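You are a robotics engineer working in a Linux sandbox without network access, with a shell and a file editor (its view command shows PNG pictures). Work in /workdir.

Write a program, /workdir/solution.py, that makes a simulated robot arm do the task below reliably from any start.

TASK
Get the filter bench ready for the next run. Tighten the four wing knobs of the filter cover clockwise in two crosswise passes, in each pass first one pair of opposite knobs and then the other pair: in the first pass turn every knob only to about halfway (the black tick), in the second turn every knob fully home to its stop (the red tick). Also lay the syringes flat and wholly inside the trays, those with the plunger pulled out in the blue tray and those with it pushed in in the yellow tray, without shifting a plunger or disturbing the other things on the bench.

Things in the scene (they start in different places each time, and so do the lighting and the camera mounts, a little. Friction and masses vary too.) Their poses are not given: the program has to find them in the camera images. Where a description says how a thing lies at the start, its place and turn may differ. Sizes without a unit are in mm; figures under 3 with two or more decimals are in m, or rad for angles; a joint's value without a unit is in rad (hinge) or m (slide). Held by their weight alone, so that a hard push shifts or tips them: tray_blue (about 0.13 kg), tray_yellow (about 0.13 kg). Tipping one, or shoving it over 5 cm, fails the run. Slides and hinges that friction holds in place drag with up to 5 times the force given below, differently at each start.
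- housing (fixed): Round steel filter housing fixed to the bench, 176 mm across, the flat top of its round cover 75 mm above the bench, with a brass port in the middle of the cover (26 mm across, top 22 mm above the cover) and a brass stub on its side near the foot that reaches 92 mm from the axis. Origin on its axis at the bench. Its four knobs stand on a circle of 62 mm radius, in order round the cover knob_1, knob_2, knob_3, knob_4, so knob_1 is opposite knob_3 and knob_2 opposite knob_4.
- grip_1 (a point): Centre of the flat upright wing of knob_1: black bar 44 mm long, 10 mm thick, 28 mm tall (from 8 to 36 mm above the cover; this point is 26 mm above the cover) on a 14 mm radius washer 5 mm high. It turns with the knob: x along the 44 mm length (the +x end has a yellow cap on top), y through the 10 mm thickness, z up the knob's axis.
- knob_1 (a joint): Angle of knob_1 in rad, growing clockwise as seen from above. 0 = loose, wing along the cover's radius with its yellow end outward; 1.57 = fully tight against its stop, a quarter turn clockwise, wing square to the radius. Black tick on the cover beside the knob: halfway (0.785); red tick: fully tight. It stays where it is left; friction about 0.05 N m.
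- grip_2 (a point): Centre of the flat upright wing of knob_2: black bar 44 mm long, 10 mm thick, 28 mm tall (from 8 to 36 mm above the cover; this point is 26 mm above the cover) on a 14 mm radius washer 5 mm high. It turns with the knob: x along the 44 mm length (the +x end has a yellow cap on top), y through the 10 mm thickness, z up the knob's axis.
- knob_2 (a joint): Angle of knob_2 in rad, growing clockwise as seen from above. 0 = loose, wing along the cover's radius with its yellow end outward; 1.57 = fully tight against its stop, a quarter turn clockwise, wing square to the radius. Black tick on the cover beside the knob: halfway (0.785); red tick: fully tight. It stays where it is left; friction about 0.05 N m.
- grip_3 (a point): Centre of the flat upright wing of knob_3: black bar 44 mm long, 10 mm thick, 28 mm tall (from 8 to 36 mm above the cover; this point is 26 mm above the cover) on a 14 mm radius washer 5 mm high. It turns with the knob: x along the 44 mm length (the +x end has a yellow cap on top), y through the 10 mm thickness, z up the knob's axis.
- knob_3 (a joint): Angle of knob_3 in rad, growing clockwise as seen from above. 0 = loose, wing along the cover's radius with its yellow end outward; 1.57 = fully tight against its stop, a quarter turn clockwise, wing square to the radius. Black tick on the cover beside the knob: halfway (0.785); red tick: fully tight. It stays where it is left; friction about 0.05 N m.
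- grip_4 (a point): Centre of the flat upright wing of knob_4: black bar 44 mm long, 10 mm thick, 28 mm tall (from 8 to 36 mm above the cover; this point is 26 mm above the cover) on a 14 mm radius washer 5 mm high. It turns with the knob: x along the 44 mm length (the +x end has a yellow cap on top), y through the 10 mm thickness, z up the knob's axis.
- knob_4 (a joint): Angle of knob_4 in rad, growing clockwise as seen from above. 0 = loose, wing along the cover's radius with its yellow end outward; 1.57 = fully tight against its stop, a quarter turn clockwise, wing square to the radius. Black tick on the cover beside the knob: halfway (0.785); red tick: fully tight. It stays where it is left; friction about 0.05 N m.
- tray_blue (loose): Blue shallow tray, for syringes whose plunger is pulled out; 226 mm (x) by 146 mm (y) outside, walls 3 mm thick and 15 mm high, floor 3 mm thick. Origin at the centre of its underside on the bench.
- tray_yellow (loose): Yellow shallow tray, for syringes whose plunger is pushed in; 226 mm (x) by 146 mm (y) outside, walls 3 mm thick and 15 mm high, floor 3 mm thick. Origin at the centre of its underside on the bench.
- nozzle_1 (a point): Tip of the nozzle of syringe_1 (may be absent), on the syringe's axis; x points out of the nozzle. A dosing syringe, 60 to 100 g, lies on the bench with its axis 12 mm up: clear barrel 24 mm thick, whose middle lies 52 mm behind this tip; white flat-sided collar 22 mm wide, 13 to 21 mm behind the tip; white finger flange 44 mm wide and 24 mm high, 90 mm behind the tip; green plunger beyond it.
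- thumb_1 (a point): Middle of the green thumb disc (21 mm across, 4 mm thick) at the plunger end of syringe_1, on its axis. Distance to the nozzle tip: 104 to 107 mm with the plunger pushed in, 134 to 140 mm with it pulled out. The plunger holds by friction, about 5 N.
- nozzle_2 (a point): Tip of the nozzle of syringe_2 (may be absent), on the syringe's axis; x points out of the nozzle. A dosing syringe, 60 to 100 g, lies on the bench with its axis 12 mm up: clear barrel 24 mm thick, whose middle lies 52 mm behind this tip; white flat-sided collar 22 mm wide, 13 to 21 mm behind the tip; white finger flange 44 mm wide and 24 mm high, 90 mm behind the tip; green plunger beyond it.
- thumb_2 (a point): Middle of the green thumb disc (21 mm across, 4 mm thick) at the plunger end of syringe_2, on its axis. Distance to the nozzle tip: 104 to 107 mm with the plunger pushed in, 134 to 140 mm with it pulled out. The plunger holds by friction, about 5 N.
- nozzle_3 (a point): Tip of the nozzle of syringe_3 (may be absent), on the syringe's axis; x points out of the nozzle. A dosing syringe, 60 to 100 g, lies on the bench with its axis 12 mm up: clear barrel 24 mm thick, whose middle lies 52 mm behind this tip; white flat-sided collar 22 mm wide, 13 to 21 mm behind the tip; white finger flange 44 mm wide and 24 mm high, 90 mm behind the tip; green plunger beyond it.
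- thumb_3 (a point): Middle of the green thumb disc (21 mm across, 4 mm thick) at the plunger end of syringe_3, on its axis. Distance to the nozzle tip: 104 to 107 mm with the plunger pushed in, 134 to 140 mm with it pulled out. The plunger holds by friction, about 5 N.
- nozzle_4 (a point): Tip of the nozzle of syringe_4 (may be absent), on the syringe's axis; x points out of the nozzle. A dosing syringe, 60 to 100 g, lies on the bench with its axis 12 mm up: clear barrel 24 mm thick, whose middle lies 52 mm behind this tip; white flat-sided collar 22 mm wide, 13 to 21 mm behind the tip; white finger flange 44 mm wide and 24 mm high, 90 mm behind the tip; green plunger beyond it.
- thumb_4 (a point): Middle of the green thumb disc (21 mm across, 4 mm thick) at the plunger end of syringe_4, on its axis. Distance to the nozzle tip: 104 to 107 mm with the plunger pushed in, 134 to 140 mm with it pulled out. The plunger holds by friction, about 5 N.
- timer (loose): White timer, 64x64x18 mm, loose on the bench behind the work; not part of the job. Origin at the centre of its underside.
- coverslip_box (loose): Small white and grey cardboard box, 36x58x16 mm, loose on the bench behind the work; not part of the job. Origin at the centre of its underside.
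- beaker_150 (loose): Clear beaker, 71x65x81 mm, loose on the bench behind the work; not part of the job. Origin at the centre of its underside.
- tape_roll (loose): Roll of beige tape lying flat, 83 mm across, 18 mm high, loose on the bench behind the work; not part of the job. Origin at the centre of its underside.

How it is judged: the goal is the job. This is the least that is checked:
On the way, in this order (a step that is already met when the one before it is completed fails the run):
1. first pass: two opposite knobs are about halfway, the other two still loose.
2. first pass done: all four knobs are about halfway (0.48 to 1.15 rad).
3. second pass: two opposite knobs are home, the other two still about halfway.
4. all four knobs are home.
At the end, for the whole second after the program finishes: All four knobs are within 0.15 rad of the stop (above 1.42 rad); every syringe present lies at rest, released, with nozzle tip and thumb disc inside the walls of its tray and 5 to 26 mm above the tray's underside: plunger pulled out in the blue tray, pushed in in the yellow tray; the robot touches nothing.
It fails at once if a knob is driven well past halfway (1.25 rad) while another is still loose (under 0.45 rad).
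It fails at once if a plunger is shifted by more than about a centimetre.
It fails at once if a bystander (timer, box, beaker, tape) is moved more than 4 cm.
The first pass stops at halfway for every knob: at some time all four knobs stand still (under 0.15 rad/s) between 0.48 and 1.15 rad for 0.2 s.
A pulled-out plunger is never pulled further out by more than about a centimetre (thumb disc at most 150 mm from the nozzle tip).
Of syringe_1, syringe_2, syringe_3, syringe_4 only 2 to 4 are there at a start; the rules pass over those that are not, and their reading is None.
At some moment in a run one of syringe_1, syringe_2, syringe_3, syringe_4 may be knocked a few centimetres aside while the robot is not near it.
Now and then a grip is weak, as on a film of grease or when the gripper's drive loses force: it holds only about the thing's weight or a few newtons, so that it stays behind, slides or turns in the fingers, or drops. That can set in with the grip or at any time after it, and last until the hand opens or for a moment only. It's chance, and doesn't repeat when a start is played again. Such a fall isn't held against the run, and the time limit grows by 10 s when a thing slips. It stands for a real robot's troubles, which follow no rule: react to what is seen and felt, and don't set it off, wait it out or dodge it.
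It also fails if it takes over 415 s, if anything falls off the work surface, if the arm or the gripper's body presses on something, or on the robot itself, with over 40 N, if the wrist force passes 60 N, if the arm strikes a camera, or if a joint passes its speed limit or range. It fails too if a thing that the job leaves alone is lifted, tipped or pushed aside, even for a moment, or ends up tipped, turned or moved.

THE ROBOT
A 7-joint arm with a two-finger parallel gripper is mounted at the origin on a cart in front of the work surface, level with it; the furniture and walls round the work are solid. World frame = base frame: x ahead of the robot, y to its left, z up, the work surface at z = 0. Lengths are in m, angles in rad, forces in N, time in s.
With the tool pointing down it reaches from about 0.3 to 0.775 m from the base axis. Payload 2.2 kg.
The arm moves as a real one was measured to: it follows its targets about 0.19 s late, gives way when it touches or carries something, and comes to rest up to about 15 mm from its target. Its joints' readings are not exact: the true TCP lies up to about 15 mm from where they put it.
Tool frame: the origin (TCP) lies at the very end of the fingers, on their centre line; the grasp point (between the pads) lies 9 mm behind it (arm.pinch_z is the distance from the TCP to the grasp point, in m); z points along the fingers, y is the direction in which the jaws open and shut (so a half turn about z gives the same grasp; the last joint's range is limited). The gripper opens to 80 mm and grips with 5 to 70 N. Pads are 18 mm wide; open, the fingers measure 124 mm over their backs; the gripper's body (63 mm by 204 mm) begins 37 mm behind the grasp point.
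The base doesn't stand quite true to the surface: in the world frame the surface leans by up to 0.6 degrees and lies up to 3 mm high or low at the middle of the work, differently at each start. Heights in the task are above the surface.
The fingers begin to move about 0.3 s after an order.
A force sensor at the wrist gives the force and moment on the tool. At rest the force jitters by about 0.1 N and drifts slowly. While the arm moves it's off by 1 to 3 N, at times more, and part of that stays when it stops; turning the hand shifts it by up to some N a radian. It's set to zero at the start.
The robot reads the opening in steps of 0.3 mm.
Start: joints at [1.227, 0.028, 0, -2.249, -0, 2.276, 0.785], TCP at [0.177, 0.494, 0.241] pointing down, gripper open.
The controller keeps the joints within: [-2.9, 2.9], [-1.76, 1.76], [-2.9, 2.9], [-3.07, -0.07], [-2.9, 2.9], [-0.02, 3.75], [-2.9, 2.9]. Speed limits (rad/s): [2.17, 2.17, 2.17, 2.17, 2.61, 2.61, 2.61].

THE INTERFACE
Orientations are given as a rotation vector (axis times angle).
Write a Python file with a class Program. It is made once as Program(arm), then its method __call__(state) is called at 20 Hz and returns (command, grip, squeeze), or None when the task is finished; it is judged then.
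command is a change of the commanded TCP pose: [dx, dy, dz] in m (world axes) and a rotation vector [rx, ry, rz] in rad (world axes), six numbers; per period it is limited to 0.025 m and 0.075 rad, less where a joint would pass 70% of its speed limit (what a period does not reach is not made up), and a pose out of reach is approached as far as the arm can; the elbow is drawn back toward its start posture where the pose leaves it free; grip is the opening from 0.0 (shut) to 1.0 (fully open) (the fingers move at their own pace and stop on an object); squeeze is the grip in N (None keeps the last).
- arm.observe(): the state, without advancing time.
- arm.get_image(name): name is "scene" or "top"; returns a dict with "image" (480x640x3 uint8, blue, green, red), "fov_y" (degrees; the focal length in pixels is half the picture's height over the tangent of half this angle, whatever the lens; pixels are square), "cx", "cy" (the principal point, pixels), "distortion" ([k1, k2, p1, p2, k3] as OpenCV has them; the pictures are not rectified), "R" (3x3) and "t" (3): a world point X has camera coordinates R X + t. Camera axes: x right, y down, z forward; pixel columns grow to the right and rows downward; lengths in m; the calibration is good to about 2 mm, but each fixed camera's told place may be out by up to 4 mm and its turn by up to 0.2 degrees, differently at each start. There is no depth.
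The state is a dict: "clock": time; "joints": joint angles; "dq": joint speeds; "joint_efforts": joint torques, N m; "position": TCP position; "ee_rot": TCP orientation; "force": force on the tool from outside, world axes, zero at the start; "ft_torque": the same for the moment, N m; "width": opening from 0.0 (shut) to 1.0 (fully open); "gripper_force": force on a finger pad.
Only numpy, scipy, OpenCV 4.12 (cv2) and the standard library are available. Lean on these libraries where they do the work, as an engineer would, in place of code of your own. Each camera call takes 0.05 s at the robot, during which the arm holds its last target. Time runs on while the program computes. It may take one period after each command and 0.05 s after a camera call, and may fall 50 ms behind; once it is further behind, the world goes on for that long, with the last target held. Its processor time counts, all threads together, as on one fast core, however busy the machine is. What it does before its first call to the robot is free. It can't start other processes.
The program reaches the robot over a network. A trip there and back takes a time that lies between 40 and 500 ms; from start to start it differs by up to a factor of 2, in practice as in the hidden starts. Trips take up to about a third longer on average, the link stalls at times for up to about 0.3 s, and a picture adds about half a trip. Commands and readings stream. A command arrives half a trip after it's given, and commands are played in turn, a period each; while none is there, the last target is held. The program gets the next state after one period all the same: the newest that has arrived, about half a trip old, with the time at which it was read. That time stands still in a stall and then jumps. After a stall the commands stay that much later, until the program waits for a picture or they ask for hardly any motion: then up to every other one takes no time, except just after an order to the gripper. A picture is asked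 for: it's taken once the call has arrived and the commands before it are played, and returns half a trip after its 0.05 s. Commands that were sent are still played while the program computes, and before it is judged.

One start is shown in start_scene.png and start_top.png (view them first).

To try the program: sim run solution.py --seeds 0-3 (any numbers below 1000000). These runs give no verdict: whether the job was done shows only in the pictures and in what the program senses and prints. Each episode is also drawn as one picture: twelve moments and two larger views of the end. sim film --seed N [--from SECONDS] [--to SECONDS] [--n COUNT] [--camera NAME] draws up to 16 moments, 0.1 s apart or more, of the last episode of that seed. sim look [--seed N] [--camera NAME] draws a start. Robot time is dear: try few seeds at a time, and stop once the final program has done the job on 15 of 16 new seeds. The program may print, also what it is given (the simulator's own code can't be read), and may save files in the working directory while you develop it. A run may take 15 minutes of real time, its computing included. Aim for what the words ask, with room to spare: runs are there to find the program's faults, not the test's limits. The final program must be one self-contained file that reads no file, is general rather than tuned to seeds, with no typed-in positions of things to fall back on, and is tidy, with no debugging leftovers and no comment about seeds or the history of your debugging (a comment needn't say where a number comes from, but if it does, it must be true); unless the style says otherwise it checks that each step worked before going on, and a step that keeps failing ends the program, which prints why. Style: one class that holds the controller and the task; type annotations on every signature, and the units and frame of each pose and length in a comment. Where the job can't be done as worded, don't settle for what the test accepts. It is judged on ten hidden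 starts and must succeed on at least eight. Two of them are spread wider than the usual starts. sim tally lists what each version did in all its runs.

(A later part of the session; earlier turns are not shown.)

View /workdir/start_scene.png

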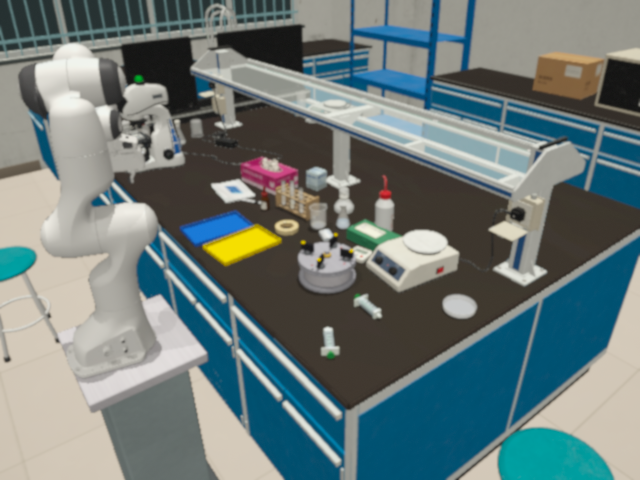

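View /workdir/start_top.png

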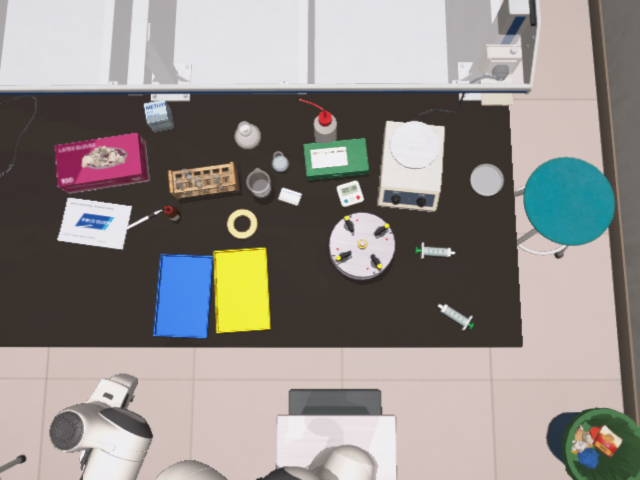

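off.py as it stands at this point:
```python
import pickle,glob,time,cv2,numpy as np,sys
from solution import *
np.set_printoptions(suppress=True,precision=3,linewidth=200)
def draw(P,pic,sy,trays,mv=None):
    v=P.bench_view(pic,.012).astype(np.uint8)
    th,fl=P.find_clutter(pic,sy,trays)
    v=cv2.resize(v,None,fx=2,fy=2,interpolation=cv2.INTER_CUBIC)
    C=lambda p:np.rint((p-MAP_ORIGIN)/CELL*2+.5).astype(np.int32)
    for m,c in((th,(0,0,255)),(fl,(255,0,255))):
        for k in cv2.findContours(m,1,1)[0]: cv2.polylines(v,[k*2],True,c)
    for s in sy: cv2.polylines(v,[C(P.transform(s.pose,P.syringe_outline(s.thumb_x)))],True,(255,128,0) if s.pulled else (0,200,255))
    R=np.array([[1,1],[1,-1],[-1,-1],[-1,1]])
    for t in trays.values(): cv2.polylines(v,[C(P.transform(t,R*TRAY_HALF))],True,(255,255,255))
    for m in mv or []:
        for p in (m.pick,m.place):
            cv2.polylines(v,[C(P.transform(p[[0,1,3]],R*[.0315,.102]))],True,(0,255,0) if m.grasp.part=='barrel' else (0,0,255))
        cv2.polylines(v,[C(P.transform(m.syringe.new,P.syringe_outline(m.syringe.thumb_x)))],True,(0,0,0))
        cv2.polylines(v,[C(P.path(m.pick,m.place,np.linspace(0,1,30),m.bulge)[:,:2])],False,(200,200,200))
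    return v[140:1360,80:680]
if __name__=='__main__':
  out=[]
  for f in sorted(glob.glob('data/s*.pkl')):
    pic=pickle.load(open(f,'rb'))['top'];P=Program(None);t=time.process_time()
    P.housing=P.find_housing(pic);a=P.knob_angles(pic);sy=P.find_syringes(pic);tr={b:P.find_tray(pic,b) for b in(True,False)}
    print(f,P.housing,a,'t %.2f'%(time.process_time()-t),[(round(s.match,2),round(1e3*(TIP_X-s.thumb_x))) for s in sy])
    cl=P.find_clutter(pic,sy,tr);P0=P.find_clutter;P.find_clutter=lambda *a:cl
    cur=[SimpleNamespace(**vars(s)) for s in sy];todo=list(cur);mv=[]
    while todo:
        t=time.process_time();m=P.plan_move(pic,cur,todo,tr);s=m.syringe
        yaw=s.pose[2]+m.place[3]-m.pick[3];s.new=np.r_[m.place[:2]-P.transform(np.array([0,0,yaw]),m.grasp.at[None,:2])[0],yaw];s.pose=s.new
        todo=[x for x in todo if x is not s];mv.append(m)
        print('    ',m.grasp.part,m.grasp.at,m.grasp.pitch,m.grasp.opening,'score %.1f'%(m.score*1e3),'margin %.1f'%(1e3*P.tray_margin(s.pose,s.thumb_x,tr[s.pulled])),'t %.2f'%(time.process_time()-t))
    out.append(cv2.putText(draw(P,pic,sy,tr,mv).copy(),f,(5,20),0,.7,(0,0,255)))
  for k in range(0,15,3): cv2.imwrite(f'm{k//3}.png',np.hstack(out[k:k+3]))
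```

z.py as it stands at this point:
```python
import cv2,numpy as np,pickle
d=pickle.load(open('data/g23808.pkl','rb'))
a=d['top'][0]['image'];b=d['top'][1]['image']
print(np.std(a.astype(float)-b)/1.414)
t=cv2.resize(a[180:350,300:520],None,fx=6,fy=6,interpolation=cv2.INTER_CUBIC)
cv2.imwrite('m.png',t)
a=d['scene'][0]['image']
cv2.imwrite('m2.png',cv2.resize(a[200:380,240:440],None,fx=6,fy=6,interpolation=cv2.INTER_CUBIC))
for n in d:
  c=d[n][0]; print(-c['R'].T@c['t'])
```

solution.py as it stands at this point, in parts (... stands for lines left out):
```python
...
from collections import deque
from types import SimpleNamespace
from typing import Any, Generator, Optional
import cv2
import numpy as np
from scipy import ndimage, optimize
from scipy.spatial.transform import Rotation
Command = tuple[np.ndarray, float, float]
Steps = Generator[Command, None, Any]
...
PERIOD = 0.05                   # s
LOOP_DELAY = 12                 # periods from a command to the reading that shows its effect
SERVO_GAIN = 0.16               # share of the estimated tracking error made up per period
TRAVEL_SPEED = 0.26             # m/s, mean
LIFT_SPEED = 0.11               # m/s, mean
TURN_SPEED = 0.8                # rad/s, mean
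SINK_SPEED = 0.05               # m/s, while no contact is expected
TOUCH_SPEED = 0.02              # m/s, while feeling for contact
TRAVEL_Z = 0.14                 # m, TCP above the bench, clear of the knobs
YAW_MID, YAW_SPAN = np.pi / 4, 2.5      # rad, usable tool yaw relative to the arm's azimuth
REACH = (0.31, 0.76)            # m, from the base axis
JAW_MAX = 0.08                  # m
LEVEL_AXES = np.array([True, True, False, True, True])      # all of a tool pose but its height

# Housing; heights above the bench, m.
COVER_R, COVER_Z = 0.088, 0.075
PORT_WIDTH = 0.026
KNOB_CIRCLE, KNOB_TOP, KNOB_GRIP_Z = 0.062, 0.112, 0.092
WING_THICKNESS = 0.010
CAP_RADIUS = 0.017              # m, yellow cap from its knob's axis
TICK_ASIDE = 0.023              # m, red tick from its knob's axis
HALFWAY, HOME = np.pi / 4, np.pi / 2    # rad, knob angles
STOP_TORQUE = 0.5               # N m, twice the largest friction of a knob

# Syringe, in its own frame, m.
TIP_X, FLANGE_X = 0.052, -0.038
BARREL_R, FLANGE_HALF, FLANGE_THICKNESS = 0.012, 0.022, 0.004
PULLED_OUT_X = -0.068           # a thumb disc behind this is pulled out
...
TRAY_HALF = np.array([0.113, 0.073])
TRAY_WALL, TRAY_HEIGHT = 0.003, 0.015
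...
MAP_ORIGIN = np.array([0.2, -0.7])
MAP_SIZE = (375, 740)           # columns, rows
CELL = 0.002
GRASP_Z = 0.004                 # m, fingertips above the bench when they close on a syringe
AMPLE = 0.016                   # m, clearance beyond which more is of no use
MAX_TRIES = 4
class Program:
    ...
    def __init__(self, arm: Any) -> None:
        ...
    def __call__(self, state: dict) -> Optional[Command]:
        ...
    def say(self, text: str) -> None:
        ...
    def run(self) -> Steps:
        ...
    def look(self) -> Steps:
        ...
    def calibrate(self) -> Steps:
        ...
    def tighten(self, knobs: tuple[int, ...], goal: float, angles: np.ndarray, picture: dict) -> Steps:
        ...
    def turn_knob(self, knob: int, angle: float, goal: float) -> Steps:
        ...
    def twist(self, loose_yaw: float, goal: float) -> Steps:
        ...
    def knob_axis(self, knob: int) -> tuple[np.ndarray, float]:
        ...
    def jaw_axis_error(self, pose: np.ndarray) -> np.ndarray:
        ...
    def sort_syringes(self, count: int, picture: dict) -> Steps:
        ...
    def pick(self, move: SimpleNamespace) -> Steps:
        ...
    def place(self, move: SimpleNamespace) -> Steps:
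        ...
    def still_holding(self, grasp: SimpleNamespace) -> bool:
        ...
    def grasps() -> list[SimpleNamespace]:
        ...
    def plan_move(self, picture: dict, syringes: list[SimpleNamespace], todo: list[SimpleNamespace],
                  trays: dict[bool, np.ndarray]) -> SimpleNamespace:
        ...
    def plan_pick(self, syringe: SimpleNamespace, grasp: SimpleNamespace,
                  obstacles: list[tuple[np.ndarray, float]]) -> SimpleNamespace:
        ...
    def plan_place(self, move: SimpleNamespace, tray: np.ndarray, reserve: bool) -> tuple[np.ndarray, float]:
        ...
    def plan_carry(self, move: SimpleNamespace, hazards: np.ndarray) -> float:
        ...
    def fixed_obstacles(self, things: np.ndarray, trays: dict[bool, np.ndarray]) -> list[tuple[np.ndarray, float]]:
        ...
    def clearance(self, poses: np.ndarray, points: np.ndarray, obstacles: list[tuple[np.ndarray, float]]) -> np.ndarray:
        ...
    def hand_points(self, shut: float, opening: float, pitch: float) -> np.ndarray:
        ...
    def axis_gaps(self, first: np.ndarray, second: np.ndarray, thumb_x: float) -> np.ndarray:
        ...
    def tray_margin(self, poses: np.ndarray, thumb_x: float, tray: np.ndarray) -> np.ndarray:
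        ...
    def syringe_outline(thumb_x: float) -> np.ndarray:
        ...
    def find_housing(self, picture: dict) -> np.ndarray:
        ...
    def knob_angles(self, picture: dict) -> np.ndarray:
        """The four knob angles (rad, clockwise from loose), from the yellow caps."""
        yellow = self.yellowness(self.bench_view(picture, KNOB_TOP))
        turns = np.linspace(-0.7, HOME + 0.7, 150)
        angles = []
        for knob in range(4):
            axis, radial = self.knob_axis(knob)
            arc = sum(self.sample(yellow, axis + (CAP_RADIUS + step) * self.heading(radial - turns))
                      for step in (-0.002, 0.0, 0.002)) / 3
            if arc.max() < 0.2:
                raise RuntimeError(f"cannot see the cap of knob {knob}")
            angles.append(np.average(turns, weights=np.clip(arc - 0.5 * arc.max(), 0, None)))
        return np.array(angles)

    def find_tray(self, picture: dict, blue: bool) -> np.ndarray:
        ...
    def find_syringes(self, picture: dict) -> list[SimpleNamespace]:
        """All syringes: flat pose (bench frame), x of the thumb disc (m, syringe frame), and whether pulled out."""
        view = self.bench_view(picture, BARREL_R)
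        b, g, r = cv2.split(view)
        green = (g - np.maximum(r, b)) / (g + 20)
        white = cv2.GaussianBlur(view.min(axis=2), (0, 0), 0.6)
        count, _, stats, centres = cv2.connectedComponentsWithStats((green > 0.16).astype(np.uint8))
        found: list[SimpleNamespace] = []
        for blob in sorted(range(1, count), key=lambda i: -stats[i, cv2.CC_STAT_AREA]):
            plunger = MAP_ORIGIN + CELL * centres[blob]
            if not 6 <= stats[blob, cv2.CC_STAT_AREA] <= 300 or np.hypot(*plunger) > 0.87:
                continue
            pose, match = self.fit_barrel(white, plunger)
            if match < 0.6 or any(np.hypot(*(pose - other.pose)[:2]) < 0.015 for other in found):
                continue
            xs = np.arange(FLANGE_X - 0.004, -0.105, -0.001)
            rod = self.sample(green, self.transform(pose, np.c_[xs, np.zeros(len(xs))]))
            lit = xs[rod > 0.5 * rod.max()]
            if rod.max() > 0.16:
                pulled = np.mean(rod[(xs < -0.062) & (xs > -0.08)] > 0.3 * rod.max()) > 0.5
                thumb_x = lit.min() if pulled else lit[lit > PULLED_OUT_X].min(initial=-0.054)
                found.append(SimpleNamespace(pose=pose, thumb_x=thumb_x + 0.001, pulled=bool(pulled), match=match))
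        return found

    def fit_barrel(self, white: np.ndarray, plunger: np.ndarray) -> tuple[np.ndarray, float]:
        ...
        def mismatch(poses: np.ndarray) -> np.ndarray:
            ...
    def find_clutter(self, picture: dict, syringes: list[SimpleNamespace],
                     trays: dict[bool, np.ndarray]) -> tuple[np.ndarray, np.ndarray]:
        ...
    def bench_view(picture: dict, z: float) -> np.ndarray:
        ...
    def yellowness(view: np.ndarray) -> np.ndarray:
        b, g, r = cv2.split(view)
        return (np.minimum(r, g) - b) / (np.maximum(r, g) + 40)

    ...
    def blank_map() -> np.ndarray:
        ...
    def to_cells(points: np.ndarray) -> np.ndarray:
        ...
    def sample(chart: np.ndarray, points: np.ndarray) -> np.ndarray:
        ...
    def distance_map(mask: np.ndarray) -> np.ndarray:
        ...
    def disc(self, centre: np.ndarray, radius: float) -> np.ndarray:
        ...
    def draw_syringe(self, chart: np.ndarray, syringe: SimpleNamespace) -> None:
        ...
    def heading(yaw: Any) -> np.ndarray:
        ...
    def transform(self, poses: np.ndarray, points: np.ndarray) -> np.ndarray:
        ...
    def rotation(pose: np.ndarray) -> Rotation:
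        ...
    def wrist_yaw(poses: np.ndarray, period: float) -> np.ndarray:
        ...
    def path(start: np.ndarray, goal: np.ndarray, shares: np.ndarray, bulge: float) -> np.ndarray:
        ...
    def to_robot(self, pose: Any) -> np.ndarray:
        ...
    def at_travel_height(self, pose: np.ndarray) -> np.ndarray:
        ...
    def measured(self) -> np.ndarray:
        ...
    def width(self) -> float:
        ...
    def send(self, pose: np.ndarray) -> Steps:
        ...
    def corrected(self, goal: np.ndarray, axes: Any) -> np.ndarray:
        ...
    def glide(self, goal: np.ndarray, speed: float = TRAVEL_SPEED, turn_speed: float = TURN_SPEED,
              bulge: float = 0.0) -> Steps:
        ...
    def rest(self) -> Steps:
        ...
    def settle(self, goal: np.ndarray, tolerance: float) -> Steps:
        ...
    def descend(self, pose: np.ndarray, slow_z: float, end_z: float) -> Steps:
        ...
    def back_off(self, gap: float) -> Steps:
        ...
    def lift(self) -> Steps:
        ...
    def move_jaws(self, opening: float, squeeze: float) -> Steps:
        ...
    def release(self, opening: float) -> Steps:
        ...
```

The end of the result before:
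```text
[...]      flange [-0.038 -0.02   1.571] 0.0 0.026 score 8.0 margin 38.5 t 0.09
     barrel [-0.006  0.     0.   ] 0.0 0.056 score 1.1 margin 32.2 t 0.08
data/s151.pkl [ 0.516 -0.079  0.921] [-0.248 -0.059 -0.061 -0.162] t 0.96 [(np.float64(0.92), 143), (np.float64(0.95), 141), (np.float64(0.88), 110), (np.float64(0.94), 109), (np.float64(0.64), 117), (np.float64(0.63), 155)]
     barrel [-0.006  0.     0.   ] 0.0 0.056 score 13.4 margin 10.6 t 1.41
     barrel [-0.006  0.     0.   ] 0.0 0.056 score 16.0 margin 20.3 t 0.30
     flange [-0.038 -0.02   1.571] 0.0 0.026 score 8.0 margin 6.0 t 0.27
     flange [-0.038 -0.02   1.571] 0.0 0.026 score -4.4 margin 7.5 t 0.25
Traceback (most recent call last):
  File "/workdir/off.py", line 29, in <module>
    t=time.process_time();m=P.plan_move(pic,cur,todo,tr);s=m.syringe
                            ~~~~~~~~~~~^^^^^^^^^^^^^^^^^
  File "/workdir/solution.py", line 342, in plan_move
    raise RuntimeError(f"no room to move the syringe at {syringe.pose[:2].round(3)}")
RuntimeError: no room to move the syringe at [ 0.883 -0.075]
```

```bash
cd /workdir; sed -i 's/match < 0.6 /match < 0.72 /; s/^TICK_ASIDE = 0.023/TICK_ASIDE = 0.026/' solution.py; python3 off.py | grep -A5 -E 's15|s4|s6' ; cat > k.py <<'E'
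from off import *
for f in sorted(glob.glob('data/s*.pkl')):
    pic=pickle.load(open(f,'rb'))['top'];P=Program(None)
    H=P.housing=P.find_housing(pic)
    def cen(m,c,r):
        g=np.stack(np.meshgrid(*[np.arange(-r,r+1e-6,.0005)]*2),-1)+c;w=P.sample(m,g);w=np.clip(w-(.5*w.max()+.5*np.median(w)),0,None);return (g*w[...,None]).sum((0,1))/w.sum()
    v=P.bench_view(pic,COVER_Z);red=(v[...,2]-v[...,1])/(v[...,2]+10);y=P.yellowness(P.bench_view(pic,KNOB_TOP))
    T=[];C=[]
    for k in range(4):
        a,r=P.knob_axis(k);M=np.array([P.heading(r),P.heading(r-np.pi/2)])
        T.append(M@(cen(red,a+.026*M[1],.006)-a));C.append(M@(cen(y,a+.017*M[0],.011)-a))
    port=cen(P.yellowness(P.bench_view(pic,.088)),H[:2],.018)-H[:2]
    print(f[5:],P.knob_angles(pic).round(2),'ticks',(np.ravel(T)*1e3).round(1),'caps',(np.ravel(C)*1e3).round(1),(port*1e3).round(1))
E
python3 k.py
```

View /workdir/m2.png

View /workdir/m3.png

```text
data/s151.pkl [ 0.516 -0.079  0.958] [-0.069  0.111  0.128  0.028] t 0.86 [(np.float64(0.92), 143), (np.float64(0.95), 141), (np.float64(0.88), 110), (np.float64(0.94), 109)]
     barrel [-0.006  0.     0.   ] 0.0 0.056 score 13.4 margin 10.6 t 0.98
     barrel [-0.006  0.     0.   ] 0.0 0.056 score 16.0 margin 20.3 t 0.28
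     flange [-0.038 -0.02   1.571] 0.0 0.026 score 8.0 margin 23.7 t 0.08
     flange [-0.038 -0.02   1.571] 0.0 0.026 score -4.4 margin 12.9 t 0.06
data/s157.pkl [ 0.468 -0.071  0.716] [0.036 0.069 0.15  0.03 ] t 0.37 [(np.float64(0.91), 143), (np.float64(0.94), 141), (np.float64(0.92), 110), (np.float64(0.94), 109)]
     barrel [-0.006  0.     0.   ] 0.0 0.056 score 14.5 margin 15.9 t 0.85
     barrel [-0.006  0.     0.   ] 0.0 0.056 score 16.0 margin 16.9 t 0.10
     barrel [-0.006  0.     0.   ] 0.0 0.056 score 14.0 margin 20.6 t 0.43
     barrel [-0.006  0.     0.   ] 0.0 0.056 score 3.8 margin 20.3 t 0.08
data/s4.pkl [ 0.54  -0.023  0.424] [0.111 0.131 0.117 0.098] t 0.29 [(np.float64(0.97), 139), (np.float64(0.98), 109), (np.float64(0.97), 111)]
     barrel [-0.006  0.     0.   ] 0.0 0.056 score 16.0 margin 20.6 t 0.28
     barrel [-0.006  0.     0.   ] 0.0 0.056 score 16.0 margin 19.9 t 0.08
     flange [-0.038 -0.02   1.571] 0.0 0.026 score -4.7 margin 36.0 t 0.05
data/s6.pkl [ 0.529 -0.067  0.327] [0.027 0.211 0.195 0.036] t 0.32 [(np.float64(0.97), 140), (np.float64(0.97), 139), (np.float64(0.93), 108), (np.float64(0.97), 107)]
     barrel [0.018 0.    0.   ] 0.0 0.056 score 13.6 margin 11.2 t 0.69
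     barrel [-0.006  0.     0.   ] 0.0 0.056 score 16.0 margin 21.0 t 0.23
     barrel [-0.006  0.     0.   ] 0.0 0.056 score 15.2 margin 17.8 t 0.08
     flange [-0.038 -0.02   1.571] 0.0 0.026 score 8.0 margin 23.9 t 0.08
s100.pkl [-0.06  0.17  0.1  -0.09] ticks [-0.  26.   0.3 25.6 -0.1 26.  -0.1 25.8] caps [16.1 -0.9 15.1  2.6 14.4  1.5 15.  -1.5] [-6.6  2.2]
s104.pkl [0.1  0.05 0.21 0.04] ticks [-0.1 25.8 -0.3 25.8 -0.  25.7  0.2 26.5] caps [15.5  1.5 15.3  0.9 14.6  3.1 14.8  0.4] [-5.9 -0.6]
s106.pkl [0.1  0.11 0.06 0.08] ticks [ 0.8 26.3  0.4 25.6 -0.1 25.9 -0.1 26.1] caps [15.2  1.5 15.4  1.8 15.2  1.  14.7  1. ] [-6.9  1.2]
s111.pkl [-0.11 -0.06  0.06 -0.06] ticks [ 0.6 25.2  0.6 25.4  0.6 25.6  0.6 25.4] caps [15.3 -1.8 15.2 -1.  14.4  1.1 14.9 -1.1] [-3.6  1.4]
s116.pkl [0.01 0.08 0.12 0.13] ticks [ 0.3 25.8  0.1 25.9  0.4 26.4  0.4 26.1] caps [15.  -0.  15.2  1.2 14.7  1.8 15.   2. ] [-4.3  2.1]
s119.pkl [-0.03  0.14  0.17 -0.11] ticks [ 0.3 26.5  0.2 26.6  0.4 26.3  0.3 26. ] caps [16.2 -0.6 15.3  2.3 15.3  2.6 14.6 -1.8] [-8.3  1.8]
s123.pkl [0.12 0.04 0.19 0.07] ticks [ 0.2 26.2  0.2 26.2  0.4 25.9  0.  25.9] caps [15.6  1.7 15.8  0.8 15.2  3.  15.   0.8] [-6.6  2.7]
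s124.pkl [0.11 0.26 0.17 0.06] ticks [-0.  26.2 -0.  26.4 -0.3 26.5  0.1 26.2] caps [15.6  1.7 15.3  4.2 15.   2.8 14.7  0.8] [-7.2 -2.3]
s134.pkl [-0.08  0.09  0.1   0.05] ticks [ 0.1 25.2  0.3 25.9  0.6 25.4  0.2 25.7] caps [15.  -1.3 15.1  1.3 14.9  1.6 14.4  0.4] [-6.3 -0.8]
s137.pkl [-0.02  0.05  0.26  0.06] ticks [-0.  26.2 -0.3 25.9 -0.  26.9 -0.1 25.7] caps [15.1 -0.5 15.4  0.9 14.6  4.  15.1  0.7] [-7.7  2.2]
s148.pkl [ 0.14  0.24  0.07 -0.05] ticks [ 0.5 26.1  0.3 26.1  0.4 26.7  0.2 26.2] caps [15.4  2.1 14.7  3.7 15.1  1.2 14.9 -1. ] [-5.6 -0.7]
s151.pkl [-0.07  0.11  0.13  0.03] ticks [ 0.2 26.1  0.1 26.  -0.2 26.2  0.3 26.6] caps [15.3 -1.1 14.7  1.8 14.7  2.  15.7  0.3] [-5.4  1.9]
s157.pkl [0.04 0.07 0.15 0.03] ticks [ 0.6 26.2  0.4 25.5  0.1 26.1 -0.1 26.3] caps [14.8  0.3 15.7  1.1 14.5  2.4 15.1  0.4] [-3.8  3.3]
s4.pkl [0.11 0.13 0.12 0.1 ] ticks [ 0.2 26.1  0.2 26.2  0.1 26.2  0.  25.7] caps [15.8  1.8 14.5  2.3 14.8  1.7 14.1  1. ] [-6.9  0.7]
s6.pkl [0.03 0.21 0.19 0.04] ticks [ 0.  26.2  0.  26.6  0.6 26.1  0.1 26.2] caps [15.7  0.3 15.6  3.4 15.2  3.  15.1  0.5] [-4.6  2.1]
```

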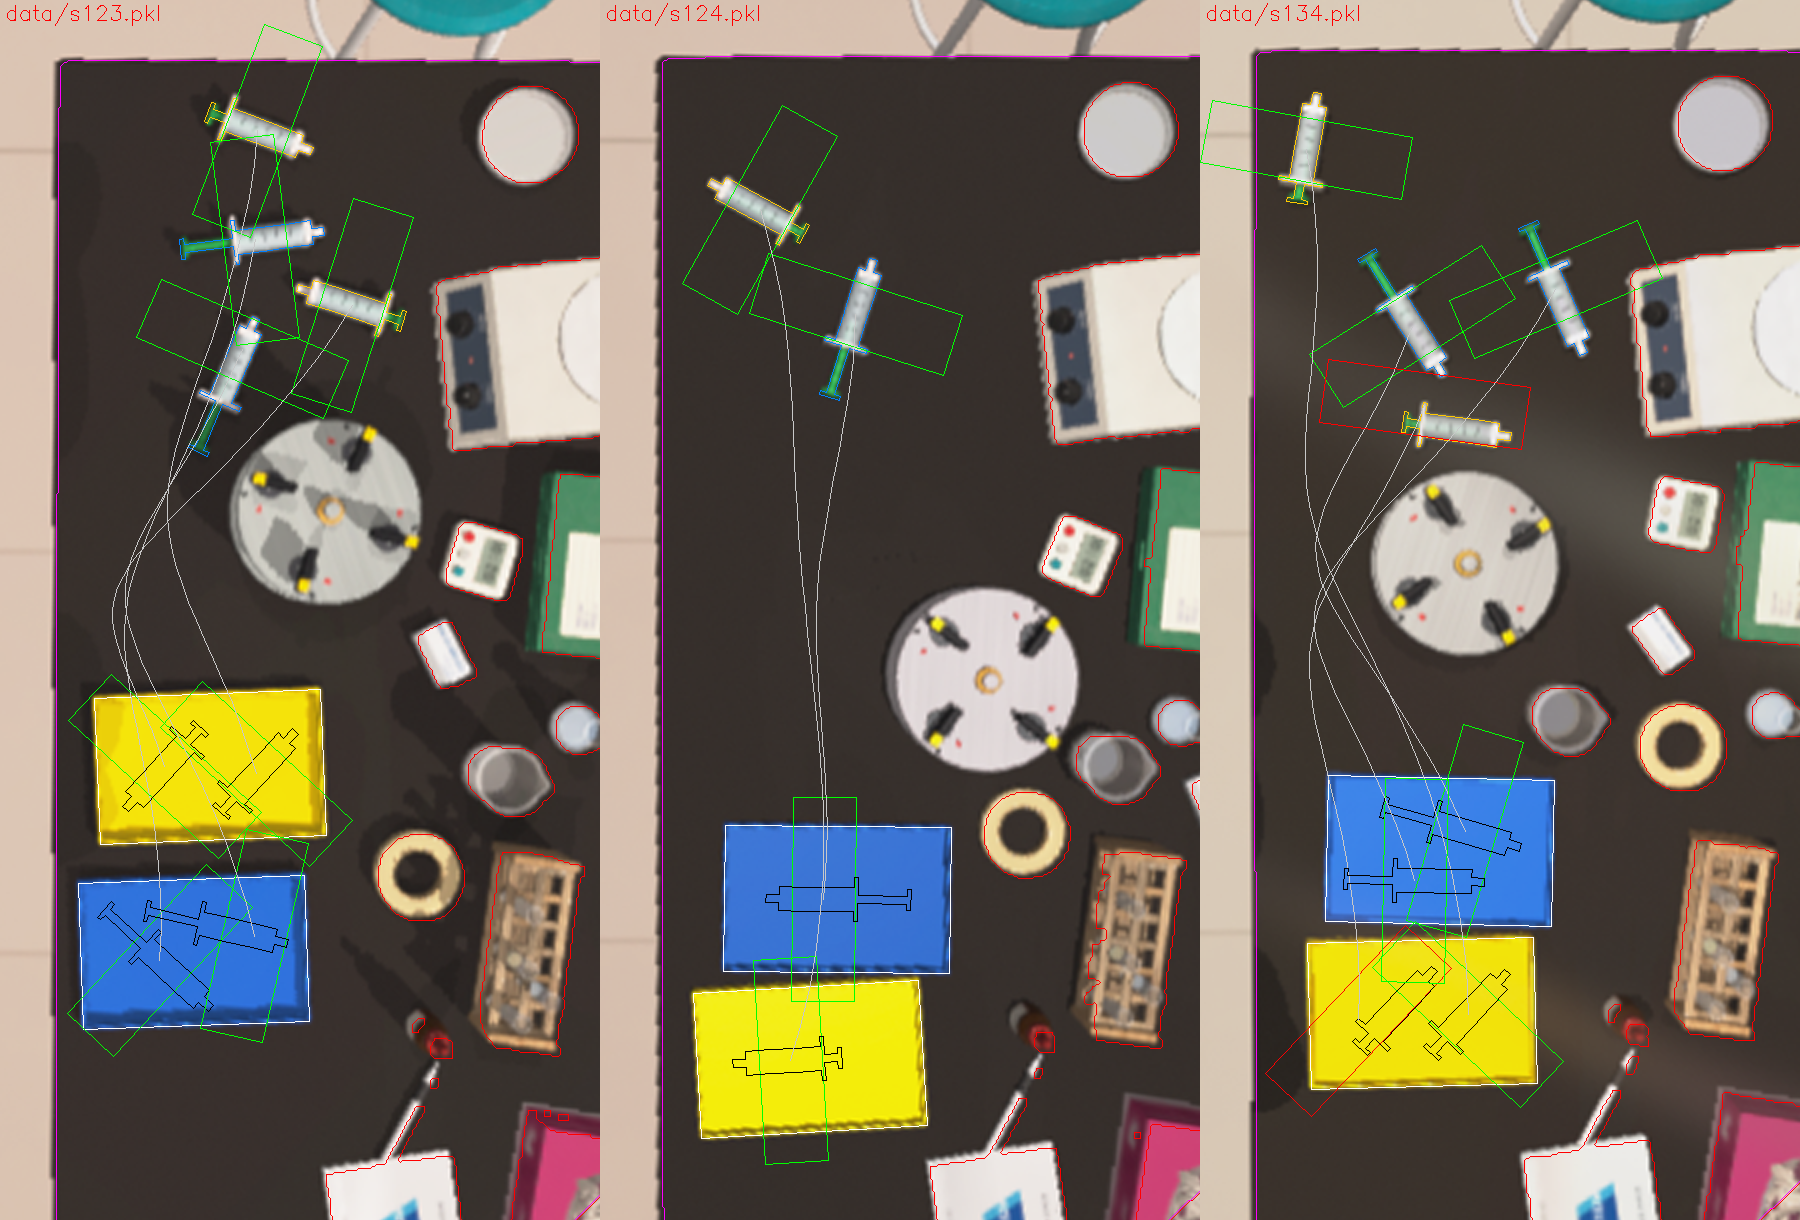

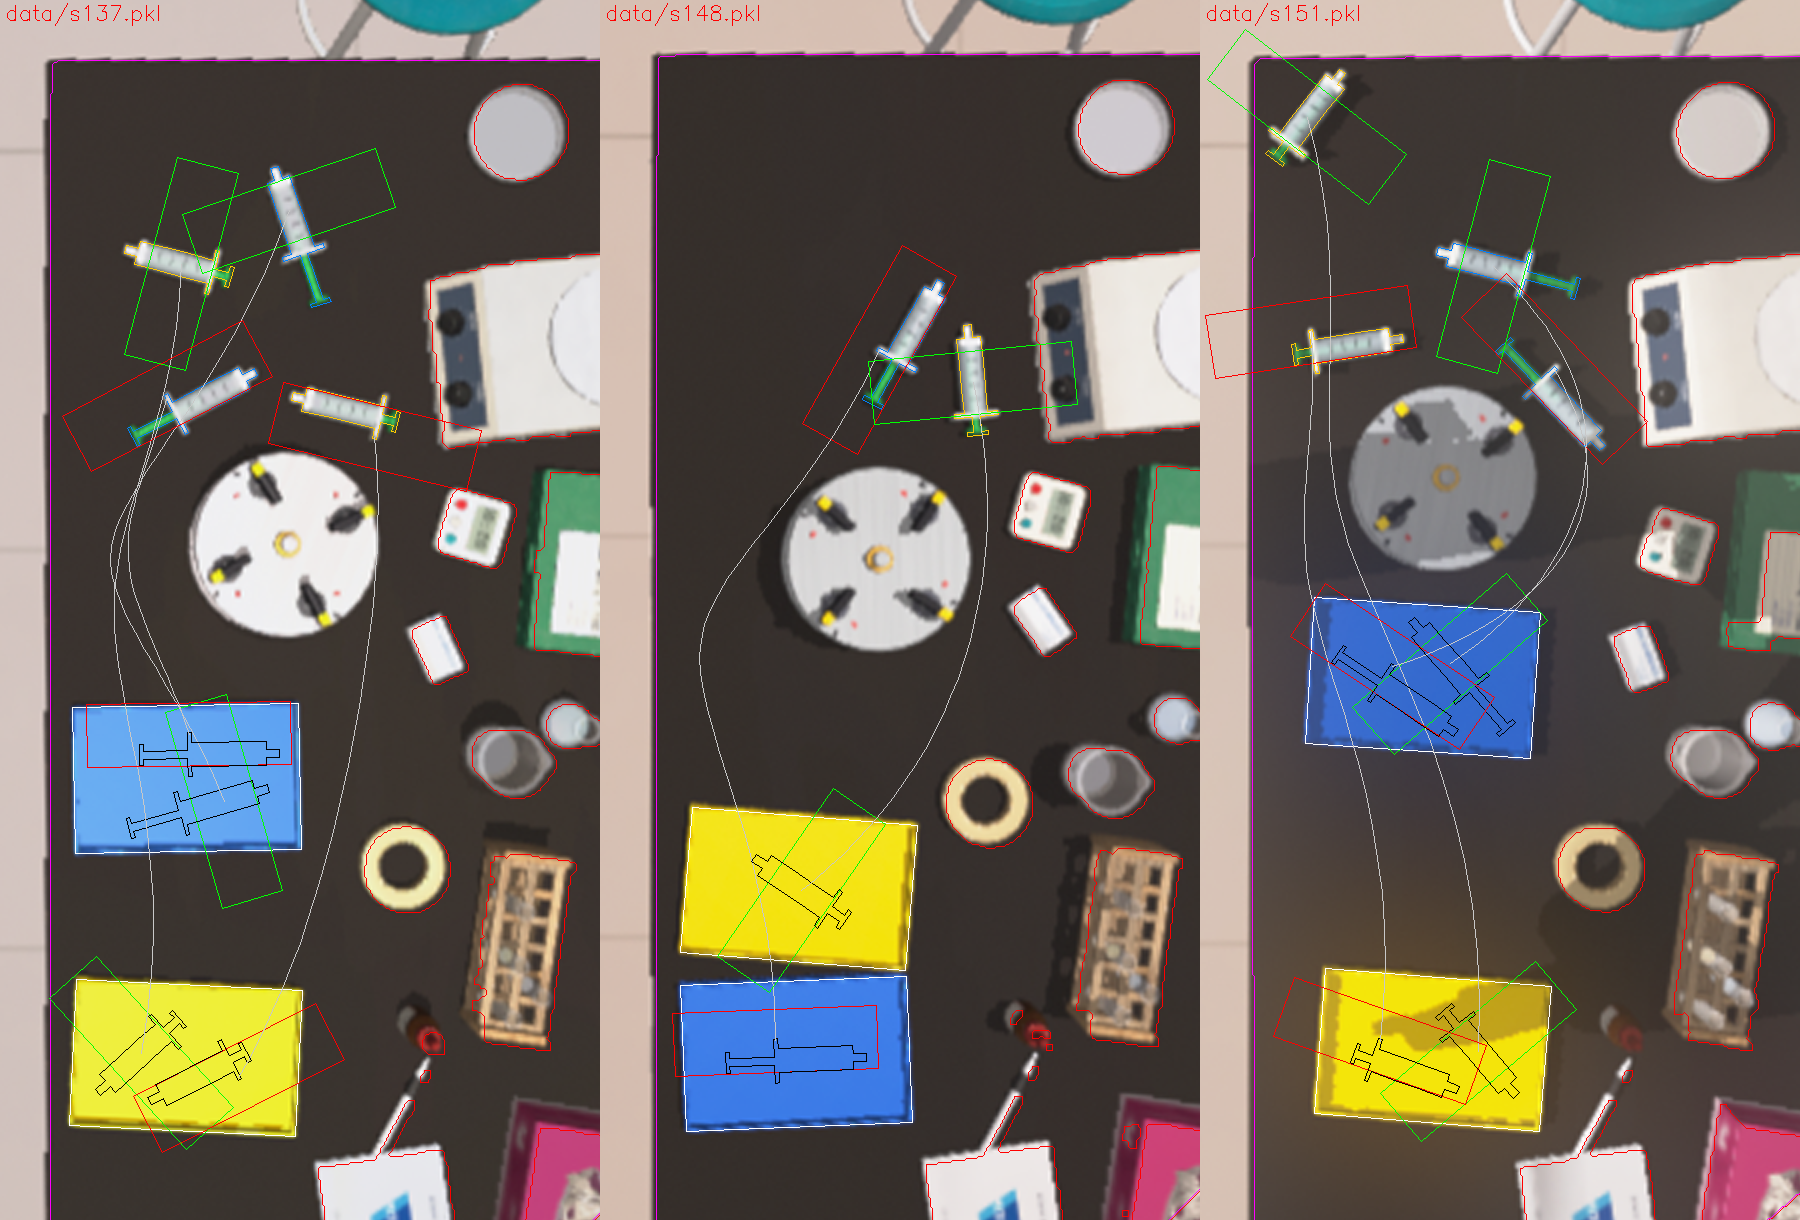

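```bash
cd /workdir; cat > t.py <<'E'
import pickle,numpy as np,cv2
d=pickle.load(open('data/g23808.pkl','rb'))
def ray(c,p):
    f=240/np.tan(np.radians(c['fov_y'])/2);K=np.array([[f,0,c['cx']],[0,f,c['cy']],[0,0,1]])
    u=cv2.undistortPoints(np.array([[p]],float),K,c['distortion']).ravel();v=c['R'].T@[*u,1];return -c['R'].T@c['t'],v/np.linalg.norm(v)
for a,b in (((828,215),(997,482)),((850,100),(1075,385)),((470,178),(806,342)),((735,160),(960,392)),((660,140),(930,358)),((277,180),(700,296)),((398,535),(481,290)),((220,718),(272,279)),((209,360),(512,181))):
    A=np.zeros((3,3));B=np.zeros(3)
    for o,v in (ray(d['top'][0],np.array(a)/6-.42+[300,180]),ray(d['scene'][0],np.array(b)/6-.42+[240,200])):
        M=np.eye(3)-np.outer(v,v);A+=M;B+=M@o
    print(np.linalg.solve(A,B).round(3))
E
python3 t.py
python3 - <<'E'
s=open('/workdir/solution.py').read()
s=s.replace("return (np.minimum(r, g) - b) / (np.maximum(r, g) + 40)","return np.minimum(r, g) - b")
s=s.replace("arc.max() < 0.2:","arc.max() < 30:").replace("CAP_RADIUS = 0.017","CAP_RADIUS = 0.015")
open('/workdir/solution.py','w').write(s)
E
python3 k.py | cut -c1-36,80-
```

```text
[ 0.706 -0.281  0.039]
[ 0.751 -0.285  0.079]
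[ 0.724 -0.117  0.035]
[ 0.726 -0.234  0.061]
[ 0.735 -0.201  0.061]
[ 0.725 -0.028  0.022]
[ 0.546 -0.076  0.114]
[ 0.469 -0.001  0.114]
[0.623 0.004 0.116]
s100.pkl [-0.05  0.16  0.09 -0.07] t.8] caps [15.9 -0.7 15.1  2.4 14.6  1.3 15.2 -1.1] [-6.1  3. ]
s104.pkl [0.1  0.05 0.19 0.06] tickscaps [15.3  1.5 15.2  0.7 14.8  2.8 15.   0.8] [-6.2 -1.3]
s106.pkl [0.11 0.11 0.04 0.09] tickscaps [15.   1.7 15.3  1.7 15.6  0.6 14.9  1.3] [-7.1  1.8]
s111.pkl [-0.1  -0.07  0.06 -0.07] t.4] caps [15.5 -1.5 15.1 -1.  14.7  1.  15.1 -1.1] [-3.7 -0. ]
s116.pkl [0.02 0.08 0.1  0.12] tickscaps [15.2  0.3 15.   1.2 15.   1.5 15.2  2. ] [-3.8  1.5]
s119.pkl [-0.03  0.12  0.14 -0.09] t. ] caps [15.8 -0.4 15.3  1.9 15.5  2.2 14.9 -1.3] [-8.5  2.3]
s123.pkl [0.12 0.04 0.18 0.08] tickscaps [15.5  1.8 15.7  0.5 15.3  3.  15.3  1.2] [-5.8  5.3]
s124.pkl [0.12 0.26 0.16 0.09] tickscaps [15.4  1.8 15.2  4.  15.1  2.5 15.   1.4] [-7.3 -2.1]
s134.pkl [-0.08  0.08  0.09  0.04] t.7] caps [15.  -1.2 15.1  1.3 15.2  1.4 14.7  0.6] [-6.9 -1.7]
s137.pkl [-0.02  0.05  0.24  0.07] t.7] caps [15.1 -0.3 15.1  0.8 14.9  3.7 15.3  1.1] [-7.6  2.7]
s148.pkl [ 0.15  0.24  0.06 -0.03] t.2] caps [15.2  2.3 14.7  3.6 15.3  0.9 15.1 -0.6] [-4.3 -1.4]
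s151.pkl [-0.07  0.12  0.13  0.02] t.6] caps [15.4 -1.  14.6  1.8 15.   2.  15.9  0.4] [-6.1  1.9]
s157.pkl [0.02 0.05 0.15 0.05] tickscaps [15.   0.4 15.4  0.9 14.8  2.3 15.4  0.7] [-4.2  4.3]
s4.pkl [0.12 0.14 0.11 0.11] ticks [ps [15.6  1.8 14.6  2.1 15.1  1.6 14.5  1.5] [-7.2  0.8]
s6.pkl [0.02 0.22 0.18 0.04] ticks [ps [15.5  0.3 15.6  3.2 15.4  2.8 15.3  0.8] [-3.7  1.8]
```

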